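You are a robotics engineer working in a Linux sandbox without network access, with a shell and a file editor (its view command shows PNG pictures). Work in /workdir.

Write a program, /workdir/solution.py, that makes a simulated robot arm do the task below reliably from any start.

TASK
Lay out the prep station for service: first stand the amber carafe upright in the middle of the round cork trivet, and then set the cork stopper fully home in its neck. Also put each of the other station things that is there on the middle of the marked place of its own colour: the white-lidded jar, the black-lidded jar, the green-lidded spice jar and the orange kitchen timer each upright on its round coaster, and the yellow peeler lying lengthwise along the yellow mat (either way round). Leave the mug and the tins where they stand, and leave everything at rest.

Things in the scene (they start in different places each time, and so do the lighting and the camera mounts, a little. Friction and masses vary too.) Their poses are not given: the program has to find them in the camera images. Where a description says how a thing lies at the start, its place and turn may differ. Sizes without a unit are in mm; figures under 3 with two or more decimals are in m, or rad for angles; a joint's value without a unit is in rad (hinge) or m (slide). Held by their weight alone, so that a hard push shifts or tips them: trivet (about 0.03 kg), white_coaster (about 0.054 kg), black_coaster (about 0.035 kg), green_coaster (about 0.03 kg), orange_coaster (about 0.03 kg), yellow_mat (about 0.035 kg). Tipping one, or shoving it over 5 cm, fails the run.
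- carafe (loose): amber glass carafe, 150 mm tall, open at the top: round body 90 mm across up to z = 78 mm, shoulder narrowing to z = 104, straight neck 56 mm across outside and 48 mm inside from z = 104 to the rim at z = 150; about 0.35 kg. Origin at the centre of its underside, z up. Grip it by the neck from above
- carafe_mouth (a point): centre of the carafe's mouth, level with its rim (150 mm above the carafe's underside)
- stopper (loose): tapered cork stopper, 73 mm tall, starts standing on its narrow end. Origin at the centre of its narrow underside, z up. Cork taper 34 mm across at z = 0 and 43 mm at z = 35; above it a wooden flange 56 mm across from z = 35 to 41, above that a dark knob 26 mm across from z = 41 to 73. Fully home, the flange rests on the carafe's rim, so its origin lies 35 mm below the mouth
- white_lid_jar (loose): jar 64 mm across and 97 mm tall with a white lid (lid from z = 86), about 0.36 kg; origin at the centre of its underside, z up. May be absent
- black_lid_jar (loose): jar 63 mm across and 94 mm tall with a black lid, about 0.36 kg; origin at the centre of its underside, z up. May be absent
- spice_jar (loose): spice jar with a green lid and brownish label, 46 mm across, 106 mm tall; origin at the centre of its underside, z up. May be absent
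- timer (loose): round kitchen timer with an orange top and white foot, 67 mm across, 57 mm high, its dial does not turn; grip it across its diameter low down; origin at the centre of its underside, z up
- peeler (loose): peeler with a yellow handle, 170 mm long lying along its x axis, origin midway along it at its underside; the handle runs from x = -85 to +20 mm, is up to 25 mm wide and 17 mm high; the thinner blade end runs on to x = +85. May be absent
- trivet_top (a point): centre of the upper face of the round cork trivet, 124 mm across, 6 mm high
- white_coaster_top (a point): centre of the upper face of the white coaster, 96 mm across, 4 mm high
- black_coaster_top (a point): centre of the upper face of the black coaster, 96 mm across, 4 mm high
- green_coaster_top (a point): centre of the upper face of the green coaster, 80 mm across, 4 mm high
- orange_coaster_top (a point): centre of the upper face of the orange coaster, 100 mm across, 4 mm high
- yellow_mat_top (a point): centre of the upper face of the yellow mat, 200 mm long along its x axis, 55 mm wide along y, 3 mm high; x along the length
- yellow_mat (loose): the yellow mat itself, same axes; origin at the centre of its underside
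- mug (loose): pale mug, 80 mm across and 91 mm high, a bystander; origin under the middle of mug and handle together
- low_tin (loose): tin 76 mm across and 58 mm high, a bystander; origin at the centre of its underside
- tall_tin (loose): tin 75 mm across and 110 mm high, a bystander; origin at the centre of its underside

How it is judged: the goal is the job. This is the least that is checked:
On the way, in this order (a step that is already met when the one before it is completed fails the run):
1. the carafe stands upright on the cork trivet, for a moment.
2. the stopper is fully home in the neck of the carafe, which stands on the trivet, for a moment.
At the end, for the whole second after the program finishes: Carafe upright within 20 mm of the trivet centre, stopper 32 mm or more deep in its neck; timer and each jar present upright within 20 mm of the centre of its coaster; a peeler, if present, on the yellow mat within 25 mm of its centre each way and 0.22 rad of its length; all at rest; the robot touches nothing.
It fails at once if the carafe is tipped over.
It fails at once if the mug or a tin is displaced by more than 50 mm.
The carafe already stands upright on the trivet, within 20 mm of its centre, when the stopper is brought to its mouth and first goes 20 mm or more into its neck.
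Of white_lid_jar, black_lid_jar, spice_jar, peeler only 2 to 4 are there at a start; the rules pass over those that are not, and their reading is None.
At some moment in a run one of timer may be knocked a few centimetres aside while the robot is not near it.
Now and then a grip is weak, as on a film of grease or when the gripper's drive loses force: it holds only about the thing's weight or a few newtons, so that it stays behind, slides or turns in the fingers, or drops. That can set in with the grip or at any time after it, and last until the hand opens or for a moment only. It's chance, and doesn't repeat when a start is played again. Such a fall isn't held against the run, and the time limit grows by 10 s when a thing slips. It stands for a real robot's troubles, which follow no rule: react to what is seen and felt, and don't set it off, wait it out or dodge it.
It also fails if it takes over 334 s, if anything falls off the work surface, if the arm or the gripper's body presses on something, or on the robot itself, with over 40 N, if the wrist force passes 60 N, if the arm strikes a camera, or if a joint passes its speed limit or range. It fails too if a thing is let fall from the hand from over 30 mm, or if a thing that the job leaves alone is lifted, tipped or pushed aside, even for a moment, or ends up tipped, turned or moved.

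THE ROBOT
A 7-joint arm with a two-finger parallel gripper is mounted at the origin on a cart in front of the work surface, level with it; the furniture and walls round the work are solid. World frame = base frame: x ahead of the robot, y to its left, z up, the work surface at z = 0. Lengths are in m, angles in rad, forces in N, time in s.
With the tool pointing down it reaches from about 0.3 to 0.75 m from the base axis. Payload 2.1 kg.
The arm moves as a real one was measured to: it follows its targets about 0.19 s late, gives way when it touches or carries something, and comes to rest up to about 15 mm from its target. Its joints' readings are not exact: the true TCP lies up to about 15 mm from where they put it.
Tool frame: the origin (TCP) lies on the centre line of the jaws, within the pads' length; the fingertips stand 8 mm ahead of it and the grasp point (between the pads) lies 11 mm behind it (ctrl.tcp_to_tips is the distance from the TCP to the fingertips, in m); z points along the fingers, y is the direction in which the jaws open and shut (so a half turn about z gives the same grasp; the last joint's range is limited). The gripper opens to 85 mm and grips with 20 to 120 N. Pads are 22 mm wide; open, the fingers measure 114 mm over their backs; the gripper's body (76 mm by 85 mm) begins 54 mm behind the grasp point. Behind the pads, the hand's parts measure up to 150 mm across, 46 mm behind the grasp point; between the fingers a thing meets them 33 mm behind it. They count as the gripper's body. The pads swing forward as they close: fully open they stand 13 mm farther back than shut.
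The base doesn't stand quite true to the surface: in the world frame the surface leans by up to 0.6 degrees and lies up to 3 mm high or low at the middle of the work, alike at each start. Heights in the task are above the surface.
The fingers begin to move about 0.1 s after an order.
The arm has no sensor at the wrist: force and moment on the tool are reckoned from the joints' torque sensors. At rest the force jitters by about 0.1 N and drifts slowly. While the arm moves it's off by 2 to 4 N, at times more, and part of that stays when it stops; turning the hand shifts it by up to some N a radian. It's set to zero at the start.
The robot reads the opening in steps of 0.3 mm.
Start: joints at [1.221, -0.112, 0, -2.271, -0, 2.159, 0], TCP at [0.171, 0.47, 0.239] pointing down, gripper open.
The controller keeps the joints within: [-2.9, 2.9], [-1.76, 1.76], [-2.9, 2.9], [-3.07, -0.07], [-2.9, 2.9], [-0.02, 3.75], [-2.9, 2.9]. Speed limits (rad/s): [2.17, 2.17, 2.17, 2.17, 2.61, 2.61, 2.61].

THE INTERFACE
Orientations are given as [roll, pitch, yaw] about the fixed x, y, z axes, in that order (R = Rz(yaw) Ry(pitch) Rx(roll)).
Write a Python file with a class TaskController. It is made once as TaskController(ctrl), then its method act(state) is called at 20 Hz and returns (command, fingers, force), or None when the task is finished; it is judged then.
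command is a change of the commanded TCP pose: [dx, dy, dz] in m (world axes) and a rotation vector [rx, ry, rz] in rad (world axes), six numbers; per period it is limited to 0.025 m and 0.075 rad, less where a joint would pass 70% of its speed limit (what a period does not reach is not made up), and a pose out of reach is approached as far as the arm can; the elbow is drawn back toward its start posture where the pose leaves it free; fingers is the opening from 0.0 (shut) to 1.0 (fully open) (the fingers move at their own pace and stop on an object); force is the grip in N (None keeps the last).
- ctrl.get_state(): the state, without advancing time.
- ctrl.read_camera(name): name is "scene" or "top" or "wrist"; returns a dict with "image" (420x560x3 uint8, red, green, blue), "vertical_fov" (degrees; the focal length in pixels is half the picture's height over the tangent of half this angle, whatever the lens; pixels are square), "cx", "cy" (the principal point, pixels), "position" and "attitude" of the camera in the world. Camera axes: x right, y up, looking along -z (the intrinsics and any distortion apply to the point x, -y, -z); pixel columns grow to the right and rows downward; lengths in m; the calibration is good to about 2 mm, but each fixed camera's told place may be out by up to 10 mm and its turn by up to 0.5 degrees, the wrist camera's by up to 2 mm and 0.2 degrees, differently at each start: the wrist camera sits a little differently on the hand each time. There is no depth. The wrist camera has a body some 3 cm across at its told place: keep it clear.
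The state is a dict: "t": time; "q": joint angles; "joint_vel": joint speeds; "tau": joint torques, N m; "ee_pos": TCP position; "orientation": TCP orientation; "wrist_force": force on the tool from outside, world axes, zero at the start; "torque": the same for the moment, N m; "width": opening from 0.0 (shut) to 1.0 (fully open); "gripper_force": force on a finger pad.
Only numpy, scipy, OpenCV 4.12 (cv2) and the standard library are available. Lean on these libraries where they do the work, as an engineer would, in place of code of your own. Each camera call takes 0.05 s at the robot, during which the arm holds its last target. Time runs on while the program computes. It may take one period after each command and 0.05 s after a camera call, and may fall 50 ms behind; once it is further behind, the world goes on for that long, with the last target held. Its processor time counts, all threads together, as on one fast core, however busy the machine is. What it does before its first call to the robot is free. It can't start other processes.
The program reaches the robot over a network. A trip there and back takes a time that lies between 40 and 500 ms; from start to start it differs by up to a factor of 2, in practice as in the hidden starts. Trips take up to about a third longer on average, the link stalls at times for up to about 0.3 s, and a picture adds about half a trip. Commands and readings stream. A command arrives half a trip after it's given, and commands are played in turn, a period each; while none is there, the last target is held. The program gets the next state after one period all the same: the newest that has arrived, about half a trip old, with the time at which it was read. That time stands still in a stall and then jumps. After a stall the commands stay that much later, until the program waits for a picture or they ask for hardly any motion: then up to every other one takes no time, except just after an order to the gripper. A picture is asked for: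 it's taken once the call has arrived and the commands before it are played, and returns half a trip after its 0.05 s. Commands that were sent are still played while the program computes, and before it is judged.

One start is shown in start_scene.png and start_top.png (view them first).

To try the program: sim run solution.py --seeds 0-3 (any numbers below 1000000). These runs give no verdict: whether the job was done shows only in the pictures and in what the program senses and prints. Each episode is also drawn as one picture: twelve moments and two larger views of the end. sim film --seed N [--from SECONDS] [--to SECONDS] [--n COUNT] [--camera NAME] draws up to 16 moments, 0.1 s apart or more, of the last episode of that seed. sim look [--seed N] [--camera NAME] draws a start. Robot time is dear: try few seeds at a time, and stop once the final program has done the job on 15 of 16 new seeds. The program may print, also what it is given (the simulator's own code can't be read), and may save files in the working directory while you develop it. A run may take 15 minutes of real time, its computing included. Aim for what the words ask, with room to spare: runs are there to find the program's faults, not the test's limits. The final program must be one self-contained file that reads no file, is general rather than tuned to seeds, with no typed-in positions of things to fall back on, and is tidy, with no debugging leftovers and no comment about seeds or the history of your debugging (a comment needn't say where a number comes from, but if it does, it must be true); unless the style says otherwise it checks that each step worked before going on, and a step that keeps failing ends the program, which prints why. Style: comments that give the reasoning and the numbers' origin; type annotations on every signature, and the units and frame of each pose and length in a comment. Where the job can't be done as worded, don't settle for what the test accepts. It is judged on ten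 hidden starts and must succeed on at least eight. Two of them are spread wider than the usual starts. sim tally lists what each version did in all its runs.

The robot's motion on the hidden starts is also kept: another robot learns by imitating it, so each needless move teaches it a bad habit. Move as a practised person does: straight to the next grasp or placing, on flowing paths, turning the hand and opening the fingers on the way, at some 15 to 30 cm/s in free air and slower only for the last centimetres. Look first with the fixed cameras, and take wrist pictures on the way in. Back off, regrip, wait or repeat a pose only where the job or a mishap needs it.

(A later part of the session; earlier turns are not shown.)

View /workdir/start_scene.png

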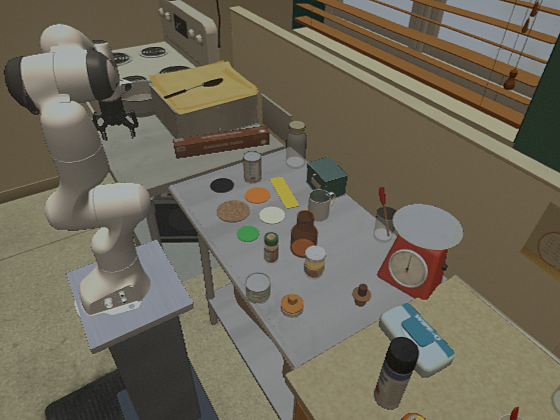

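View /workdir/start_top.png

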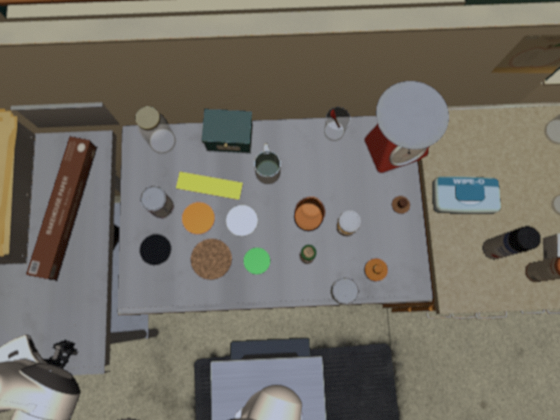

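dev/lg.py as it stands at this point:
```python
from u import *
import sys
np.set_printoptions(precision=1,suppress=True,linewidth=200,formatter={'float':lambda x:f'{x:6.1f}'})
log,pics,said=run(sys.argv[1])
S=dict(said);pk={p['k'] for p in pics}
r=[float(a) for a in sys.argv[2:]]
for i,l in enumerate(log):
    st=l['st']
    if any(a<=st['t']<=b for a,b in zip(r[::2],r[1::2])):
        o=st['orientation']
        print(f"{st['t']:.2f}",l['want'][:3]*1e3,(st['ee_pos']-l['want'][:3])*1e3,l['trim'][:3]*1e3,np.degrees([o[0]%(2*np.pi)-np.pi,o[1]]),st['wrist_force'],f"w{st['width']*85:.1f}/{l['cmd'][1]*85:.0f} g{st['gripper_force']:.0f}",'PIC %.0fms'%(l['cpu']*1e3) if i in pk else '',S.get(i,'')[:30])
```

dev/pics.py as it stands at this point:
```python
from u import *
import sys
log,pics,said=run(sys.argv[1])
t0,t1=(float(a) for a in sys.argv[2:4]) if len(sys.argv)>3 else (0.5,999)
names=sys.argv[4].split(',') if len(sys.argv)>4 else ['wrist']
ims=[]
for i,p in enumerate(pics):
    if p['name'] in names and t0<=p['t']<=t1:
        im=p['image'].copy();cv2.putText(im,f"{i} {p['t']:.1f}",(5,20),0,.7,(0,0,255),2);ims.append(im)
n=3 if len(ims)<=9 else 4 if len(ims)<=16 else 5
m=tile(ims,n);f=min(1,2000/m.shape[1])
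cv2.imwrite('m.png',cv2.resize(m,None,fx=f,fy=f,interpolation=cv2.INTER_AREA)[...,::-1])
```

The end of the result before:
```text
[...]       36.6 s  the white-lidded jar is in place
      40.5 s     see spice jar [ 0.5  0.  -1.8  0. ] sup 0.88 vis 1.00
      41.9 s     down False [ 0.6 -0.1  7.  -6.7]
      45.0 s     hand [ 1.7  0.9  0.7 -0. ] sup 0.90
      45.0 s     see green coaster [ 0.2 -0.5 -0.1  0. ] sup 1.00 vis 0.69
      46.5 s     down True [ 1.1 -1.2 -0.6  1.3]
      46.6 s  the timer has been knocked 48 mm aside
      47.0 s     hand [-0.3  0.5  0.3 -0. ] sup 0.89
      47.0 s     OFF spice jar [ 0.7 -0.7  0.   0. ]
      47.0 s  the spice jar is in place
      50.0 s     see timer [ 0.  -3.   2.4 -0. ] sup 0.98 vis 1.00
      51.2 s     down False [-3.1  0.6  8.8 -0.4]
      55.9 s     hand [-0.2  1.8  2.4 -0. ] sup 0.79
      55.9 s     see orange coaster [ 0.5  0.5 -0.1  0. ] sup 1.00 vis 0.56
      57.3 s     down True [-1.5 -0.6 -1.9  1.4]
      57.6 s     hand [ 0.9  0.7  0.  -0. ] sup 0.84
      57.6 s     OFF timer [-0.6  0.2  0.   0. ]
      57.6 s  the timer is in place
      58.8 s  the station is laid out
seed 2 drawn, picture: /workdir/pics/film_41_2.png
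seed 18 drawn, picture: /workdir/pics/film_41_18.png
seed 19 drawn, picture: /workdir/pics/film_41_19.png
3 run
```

```bash
cd /workdir; python3 dev/lg.py 12 48.8 50.6 51.7 53.5 55 57; python3 dev/pics.py 12 46 57.5; sim film --seed 19 --from 49.2 --to 57 --n 16
```

View /workdir/m.png

```text
48.80 [ 643.2  -82.8  133.5] [ -28.0   52.8    5.1] [   1.1    2.5   -0.7] [   0.3   -0.8] [   2.1   -0.4   -2.3] w44.1/44 g0  
48.85 [ 643.3  -83.2  129.1] [ -24.1   41.8    9.6] [   1.1    2.5   -0.7] [   0.3   -0.8] [   1.5   -1.0   -1.1] w44.1/44 g0  
48.90 [ 643.3  -83.2  123.3] [ -20.3   30.9   15.5] [   1.1    2.5   -0.7] [   0.3   -0.8] [   0.7    0.7   -1.2] w44.1/44 g0  
48.95 [ 643.3  -83.2  116.4] [ -16.8   21.2   22.3] [   1.1    2.5   -0.7] [   0.4   -0.8] [   1.5   -0.5   -2.5] w44.1/44 g0  
49.00 [ 643.3  -83.2  110.9] [ -13.5   12.8   27.6] [   1.1    2.5   -0.7] [   0.4   -0.8] [  -0.4   -0.0   -0.3] w44.1/44 g0 PIC 37ms    see peeler [-1.1 -0.   0.1 
49.33 [ 643.1  -83.1  103.9] [  -3.2   -1.1   19.4] [   1.4    2.6   -0.7] [   0.4   -0.6] [  -0.3    1.7   -0.9] w44.1/44 g0  
49.37 [ 642.9  -83.1   95.9] [  -2.9   -0.4   25.0] [   1.7    2.6   -0.7] [   0.4   -0.6] [   0.0    1.0    0.1] w44.1/44 g0  
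49.43 [ 642.6  -83.1   87.9] [  -2.6    0.7   29.5] [   2.0    2.6   -0.7] [   0.3   -0.5] [   0.3    0.7   -0.8] w44.1/44 g0  
49.48 [ 642.5  -83.1   79.9] [  -2.3    1.2   36.0] [   2.3    2.5   -1.1] [   0.3   -0.5] [   0.3    0.3   -2.0] w44.1/44 g0  
49.53 [ 642.4  -83.1   71.9] [  -2.1    1.4   43.2] [   2.6    2.3   -1.5] [   0.3   -0.5] [  -0.1    0.5   -2.6] w44.1/44 g0  
49.58 [ 642.4  -83.1   63.9] [  -1.8    1.4   50.3] [   2.8    2.2   -1.5] [   0.3   -0.5] [  -0.0    1.7   -1.9] w44.1/44 g0  
49.63 [ 642.4  -83.1   55.9] [  -1.5    1.5   57.0] [   3.0    2.0   -1.5] [   0.3   -0.5] [   1.0    0.0   -0.5] w44.1/44 g0  
49.68 [ 642.4  -83.1   48.0] [  -0.9    1.6   62.4] [   3.1    1.9   -1.5] [   0.3   -0.6] [   0.4   -1.3   -1.4] w44.1/44 g0  
49.73 [ 642.4  -83.1   41.0] [  -0.5    1.7   66.1] [   3.1    1.7   -1.5] [   0.4   -0.6] [   0.3   -0.0   -0.4] w44.1/44 g0  
49.77 [ 642.4  -83.1   34.9] [   0.0    1.9   66.7] [   3.1    1.6   -1.5] [   0.4   -0.6] [   1.1   -0.9   -1.5] w44.1/44 g0  
49.83 [ 642.4  -83.1   29.7] [   0.5    2.0   63.6] [   3.1    1.4   -1.5] [   0.4   -0.6] [   2.1   -0.5   -0.9] w44.1/44 g0  
49.88 [ 642.4  -83.1   25.6] [   0.7    2.0   59.4] [   3.1    1.2   -1.5] [   0.3   -0.6] [   2.1    1.1    0.6] w44.1/44 g0  
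49.93 [ 642.4  -83.1   22.4] [   0.6    1.9   53.6] [   3.1    1.1   -1.5] [   0.3   -0.5] [   2.2    1.1   -0.9] w44.1/44 g0  
49.98 [ 642.4  -83.1   20.3] [   0.3    1.8   46.5] [   3.0    0.9   -1.5] [   0.2   -0.4] [   1.2   -0.4   -0.5] w44.1/44 g0  
50.02 [ 642.4  -83.1   19.0] [  -0.1    1.7   40.2] [   3.0    0.7   -1.5] [   0.1   -0.4] [ -53.5   -1.2  109.0] w44.1/44 g4  
50.08 [ 642.4  -83.1   38.9] [   4.4    0.6   19.9] [   3.0    0.7   -1.5] [   0.8   -0.9] [  -1.6   -0.2   12.9] w44.1/44 g2     down True [ 4.4  0.6 40.1 -
50.13 [ 642.4  -83.1   58.8] [   5.7    0.2   -0.2] [   3.0    0.7   -1.5] [   0.9   -1.0] [  -1.8    0.3   14.2] w44.1/44 g2  
50.17 [ 642.4  -83.1   58.8] [   6.4    0.0   -0.4] [   3.0    0.7   -1.5] [   1.1   -1.0] [  -1.5    0.7   15.9] w44.1/44 g2  peeler: the hand met something
50.23 [ 642.4  -83.1   58.8] [   7.3   -0.3   -0.7] [   3.0    0.7   -1.5] [   1.2   -1.1] [  -2.4    1.4   16.6] w44.1/44 g2  
50.27 [ 642.4  -83.1   58.8] [   7.9   -0.5   -0.8] [   3.0    0.7   -1.5] [   1.4   -1.1] [  -3.6    0.3   18.2] w44.1/44 g2  
50.33 [ 642.4  -83.1   59.1] [   8.6   -0.7   -1.2] [   3.0    0.7   -1.5] [   1.5   -1.1] [  -3.1    0.8   17.2] w44.1/44 g2  
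50.38 [ 642.4  -83.1   60.3] [   9.2   -0.9   -2.0] [   3.0    0.7   -1.5] [   1.5   -1.2] [  -0.7   -0.7    7.6] w44.1/44 g1  
50.42 [ 642.4  -83.1   62.9] [   9.6   -1.0   -4.1] [   3.0    0.7   -1.5] [   1.6   -1.2] [   0.2   -0.7    2.0] w44.1/44 g1  
50.48 [ 642.4  -83.1   67.1] [   9.4   -1.0   -8.3] [   3.0    0.7   -1.5] [   1.5   -1.1] [   0.4   -0.8    0.5] w44.1/44 g0  
50.53 [ 642.4  -83.1   73.0] [   9.4   -0.9  -14.2] [   3.0    0.7   -1.5] [   1.5   -1.1] [   0.6   -0.5    0.5] w44.1/44 g0  
50.58 [ 642.4  -83.1   80.4] [   9.4   -0.9  -21.6] [   3.0    0.7   -1.5] [   1.5   -1.1] [   0.5   -0.5    0.5] w44.1/44 g0  
51.72 [ 642.4  -83.1  116.3] [   4.0   -0.5   19.5] [   3.0    0.7   -1.5] [   0.1    0.1] [   0.3   -0.8   -2.1] w44.1/44 g0  
51.77 [ 642.4  -83.1  110.8] [   4.0   -0.5   25.0] [   2.7    0.8   -1.5] [   0.1    0.1] [   0.3   -0.9   -2.3] w44.1/44 g0 PIC 38ms    see peeler [-0.1 -0.2  0.1 
52.28 [ 642.4  -83.1  103.8] [   4.4   -0.9   16.3] [   2.3    0.9   -2.3] [  -0.1    0.2] [   1.2   -0.3   -1.4] w44.1/44 g0  
52.34 [ 642.3  -83.2   95.8] [   4.5   -0.8   22.4] [   1.9    0.9   -3.0] [  -0.1    0.2] [   2.4    0.5   -1.5] w44.1/44 g0  
52.39 [ 642.3  -83.2   87.8] [   4.5   -0.8   29.2] [   1.5    1.0   -3.5] [  -0.1    0.2] [   2.3    0.9   -1.4] w44.1/44 g0  
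52.44 [ 642.3  -83.2   79.8] [   4.5   -0.7   36.5] [   1.1    1.1   -4.0] [  -0.2    0.3] [   1.8    0.7   -2.2] w44.1/44 g0  
52.48 [ 642.3  -83.3   71.8] [   4.5   -0.7   44.2] [   0.7    1.2   -4.5] [  -0.2    0.3] [   1.6   -0.0   -1.8] w44.1/44 g0  
52.52 [ 642.3  -83.3   63.8] [   4.6   -0.7   51.9] [   0.3    1.3   -4.5] [  -0.1    0.2] [   1.0   -0.3   -1.4] w44.1/44 g0  
52.58 [ 642.3  -83.3   55.8] [   5.0   -0.7   57.8] [  -0.1    1.3   -4.5] [  -0.0    0.1] [   1.5    0.2    1.0] w44.1/44 g0  
52.63 [ 642.3  -83.3   47.8] [   5.0   -0.6   62.2] [  -0.6    1.4   -4.5] [   0.1    0.0] [   2.7   -0.3   -0.3] w44.1/44 g0  
52.69 [ 642.3  -83.3   40.8] [   4.7   -0.4   62.6] [  -1.0    1.4   -4.5] [   0.2   -0.0] [   0.2    0.2   -0.5] w44.1/44 g0  
52.74 [ 642.3  -83.3   34.8] [   4.2   -0.1   61.2] [  -1.4    1.4   -4.5] [   0.2   -0.1] [   2.0   -0.2    0.4] w44.1/44 g0  
52.78 [ 642.3  -83.3   29.7] [   3.6    0.0   59.1] [  -1.7    1.4   -4.5] [   0.2   -0.1] [   1.8   -0.9   -1.6] w44.1/44 g0  
52.84 [ 642.3  -83.3   25.5] [   2.6    0.3   52.5] [  -1.9    1.4   -4.5] [   0.2   -0.1] [   0.4    0.7   -2.7] w44.1/44 g0  
52.89 [ 642.3  -83.3   22.3] [   1.8    0.5   46.1] [  -2.1    1.4   -4.5] [   0.2   -0.0] [   0.9    1.2   -1.7] w44.1/44 g0  
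52.94 [ 642.3  -83.3   20.2] [   1.0    0.6   39.0] [  -2.2    1.3   -4.5] [   0.1    0.0] [   1.6    0.2   -1.8] w44.1/44 g0  
52.99 [ 642.3  -83.3   19.0] [   0.3    0.6   31.7] [  -2.2    1.3   -4.5] [   0.1    0.0] [  -0.3    0.6   -1.4] w44.1/44 g0  
53.04 [ 642.3  -83.3   18.7] [  -0.4    0.6   24.2] [  -2.1    1.2   -4.5] [   0.1    0.1] [   0.8    1.2   -1.7] w44.1/44 g0  
53.08 [ 642.3  -83.3   18.7] [  -0.8    0.6   18.3] [  -2.1    1.2   -4.5] [   0.0    0.1] [   0.7    2.2   -1.6] w44.1/44 g0  
53.14 [ 642.3  -83.3   18.7] [   0.3    0.3   13.4] [  -2.1    1.1   -4.5] [   0.2   -0.1] [   0.9   -1.0    5.9] w44.1/44 g1  
53.19 [ 642.3  -83.3   25.5] [   1.4   -0.1    6.8] [  -2.1    1.1   -4.5] [   0.3   -0.2] [  -0.2   -0.6    5.5] w44.1/44 g0     down True [ 1.4 -0.1 13.6  
53.23 [ 642.3  -83.3   32.3] [   1.4   -0.2   -0.0] [  -2.1    1.1   -4.5] [   0.3   -0.2] [  -0.1   -0.3    5.8] w44.1/44 g0  
53.29 [ 642.3  -83.3   32.3] [   1.4   -0.2   -0.1] [  -2.1    1.1   -4.5] [   0.3   -0.2] [  -0.3   -0.3    5.6] w44.1/44 g0  peeler: the hand met something
53.34 [ 642.3  -83.3   32.3] [   1.4   -0.2   -0.0] [  -2.1    1.1   -4.5] [   0.3   -0.2] [  -0.6   -0.3    5.6] w44.1/44 g0  
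53.38 [ 642.3  -83.3   32.3] [   1.5   -0.2   -0.0] [  -2.1    1.1   -4.5] [   0.3   -0.2] [  -0.5   -0.2    5.6] w44.1/44 g0  
53.43 [ 642.3  -83.3   32.6] [   1.5   -0.2   -0.3] [  -2.1    1.1   -4.5] [   0.3   -0.2] [  -0.5   -0.2    5.6] w44.1/44 g0  
53.49 [ 642.3  -83.3   33.7] [   1.5   -0.2   -1.4] [  -2.1    1.1   -4.5] [   0.3   -0.2] [  -0.3   -0.5    4.5] w44.1/44 g0  
55.04 [ 642.3  -83.3  110.8] [  -1.2    0.1   21.9] [  -2.0    1.1   -4.2] [  -0.0   -0.0] [   2.7    0.6   -1.1] w44.1/44 g0 PIC 39ms    see peeler [ -0.6  -0.3   0
55.42 [ 642.2  -83.3  103.8] [  -1.1   -0.5   13.7] [  -1.9    1.2   -4.2] [  -0.1    0.0] [   0.7    0.4   -1.4] w44.1/44 g0  
55.46 [ 642.2  -83.3   95.8] [  -1.1   -0.4   19.8] [  -1.8    1.2   -4.2] [  -0.2    0.1] [   0.3   -0.0   -2.7] w44.1/44 g0  
55.52 [ 642.1  -83.3   87.8] [  -1.1   -0.4   25.1] [  -1.7    1.3   -4.4] [  -0.2    0.1] [   1.9   -0.3   -3.3] w44.1/44 g0  
55.55 [ 642.1  -83.3   79.8] [  -1.1   -0.4   32.6] [  -1.6    1.3   -4.5] [  -0.3    0.1] [   1.7   -0.8   -2.5] w44.1/44 g0  
55.62 [ 642.0  -83.3   71.8] [  -1.1   -0.4   39.8] [  -1.4    1.3   -4.6] [  -0.3    0.1] [   1.5   -0.9   -2.0] w44.1/44 g0  
55.67 [ 642.0  -83.3   63.8] [  -0.9   -0.4   47.4] [  -1.3    1.4   -4.6] [  -0.2    0.1] [   1.7   -1.7   -1.7] w44.1/44 g0  
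55.73 [ 642.0  -83.3   55.8] [  -0.3   -0.4   53.9] [  -1.3    1.4   -4.6] [  -0.1    0.0] [   1.9   -0.7   -0.6] w44.1/44 g0  
55.77 [ 642.0  -83.3   47.8] [   0.0   -0.4   59.3] [  -1.3    1.5   -4.6] [  -0.1   -0.1] [   1.7   -0.2   -0.4] w44.1/44 g0  
55.83 [ 642.0  -83.3   40.8] [   0.3   -0.4   60.7] [  -1.3    1.5   -4.6] [   0.0   -0.2] [   0.6    0.2   -0.0] w44.1/44 g0  
55.88 [ 642.0  -83.3   34.8] [   0.2   -0.3   60.2] [  -1.3    1.5   -4.6] [   0.1   -0.2] [   0.8   -0.7   -1.8] w44.1/44 g0  
55.92 [ 642.0  -83.3   29.6] [   0.0   -0.2   58.7] [  -1.3    1.5   -4.6] [   0.1   -0.2] [   0.2    1.1   -0.4] w44.1/44 g0  
55.96 [ 642.0  -83.3   25.5] [  -0.2   -0.1   55.7] [  -1.3    1.6   -4.6] [   0.1   -0.2] [   0.8    0.8   -0.8] w44.1/44 g0  
55.96 [ 642.0  -83.3   22.3] [  -0.2   -0.1   58.9] [  -1.3    1.6   -4.6] [   0.1   -0.2] [   0.8    0.8   -0.8] w44.1/44 g0  
55.96 [ 642.0  -83.3   20.2] [  -0.2   -0.1   61.0] [  -1.2    1.6   -4.6] [   0.1   -0.2] [   0.8    0.8   -0.8] w44.1/44 g0  
56.12 [ 642.0  -83.3   19.0] [  -1.3    0.2   32.9] [  -1.1    1.6   -4.6] [  -0.0   -0.1] [   1.1   -0.7   -2.0] w44.1/44 g0  
56.17 [ 642.0  -83.3   18.7] [  -1.7    0.2   25.4] [  -1.0    1.5   -4.6] [  -0.1   -0.1] [   1.1    0.3   -1.0] w44.1/44 g0  
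56.21 [ 642.0  -83.3   18.7] [  -2.1    0.3   20.7] [  -0.8    1.5   -4.6] [  -0.1   -0.0] [   1.1    0.1   -1.5] w44.1/44 g0  
56.26 [ 642.0  -83.3   18.7] [  -2.6    0.3   15.1] [  -0.6    1.5   -4.6] [  -0.1   -0.0] [   1.4   -0.2   -2.7] w44.1/44 g0  
56.32 [ 642.0  -83.3   18.7] [  -1.0   -0.1   13.8] [  -0.5    1.5   -4.6] [   0.1   -0.2] [   2.1    0.5    1.9] w44.1/44 g0  
56.38 [ 642.0  -83.3   18.7] [  -0.9   -0.0   13.6] [  -0.4    1.5   -4.6] [   0.1   -0.2] [   1.8    0.7   -1.2] w44.1/44 g0  
56.42 [ 642.0  -83.3   18.7] [  -0.9    0.1   12.5] [  -0.3    1.5   -4.6] [   0.1   -0.2] [   2.0   -0.1   -1.8] w44.1/44 g0  
56.48 [ 642.0  -83.3   18.7] [  -1.2    0.2   10.2] [  -0.2    1.5   -5.4] [   0.1   -0.2] [   0.4    0.8   -1.2] w44.1/44 g0  
56.52 [ 642.0  -83.3   18.7] [  -1.0    0.1    8.2] [  -0.2    1.5   -5.4] [   0.1   -0.2] [  -0.5    1.0    7.5] w44.1/0 g0     down False [-1.   0.1  8.2 
56.56 [ 642.0  -83.3   18.7] [  -0.7   -0.1    8.3] [  -0.2    1.5   -5.4] [   0.1   -0.2] [   1.4    0.6    3.3] w44.1/0 g0 PIC 23ms 
57.00 [ 642.0  -83.3   18.7] [   1.3   -1.0    9.5] [  -0.2    1.5   -5.4] [   0.3   -0.4] [   1.2    0.5    1.2] w24.7/0 g1  
picture: /workdir/pics/part_4_19.png
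```

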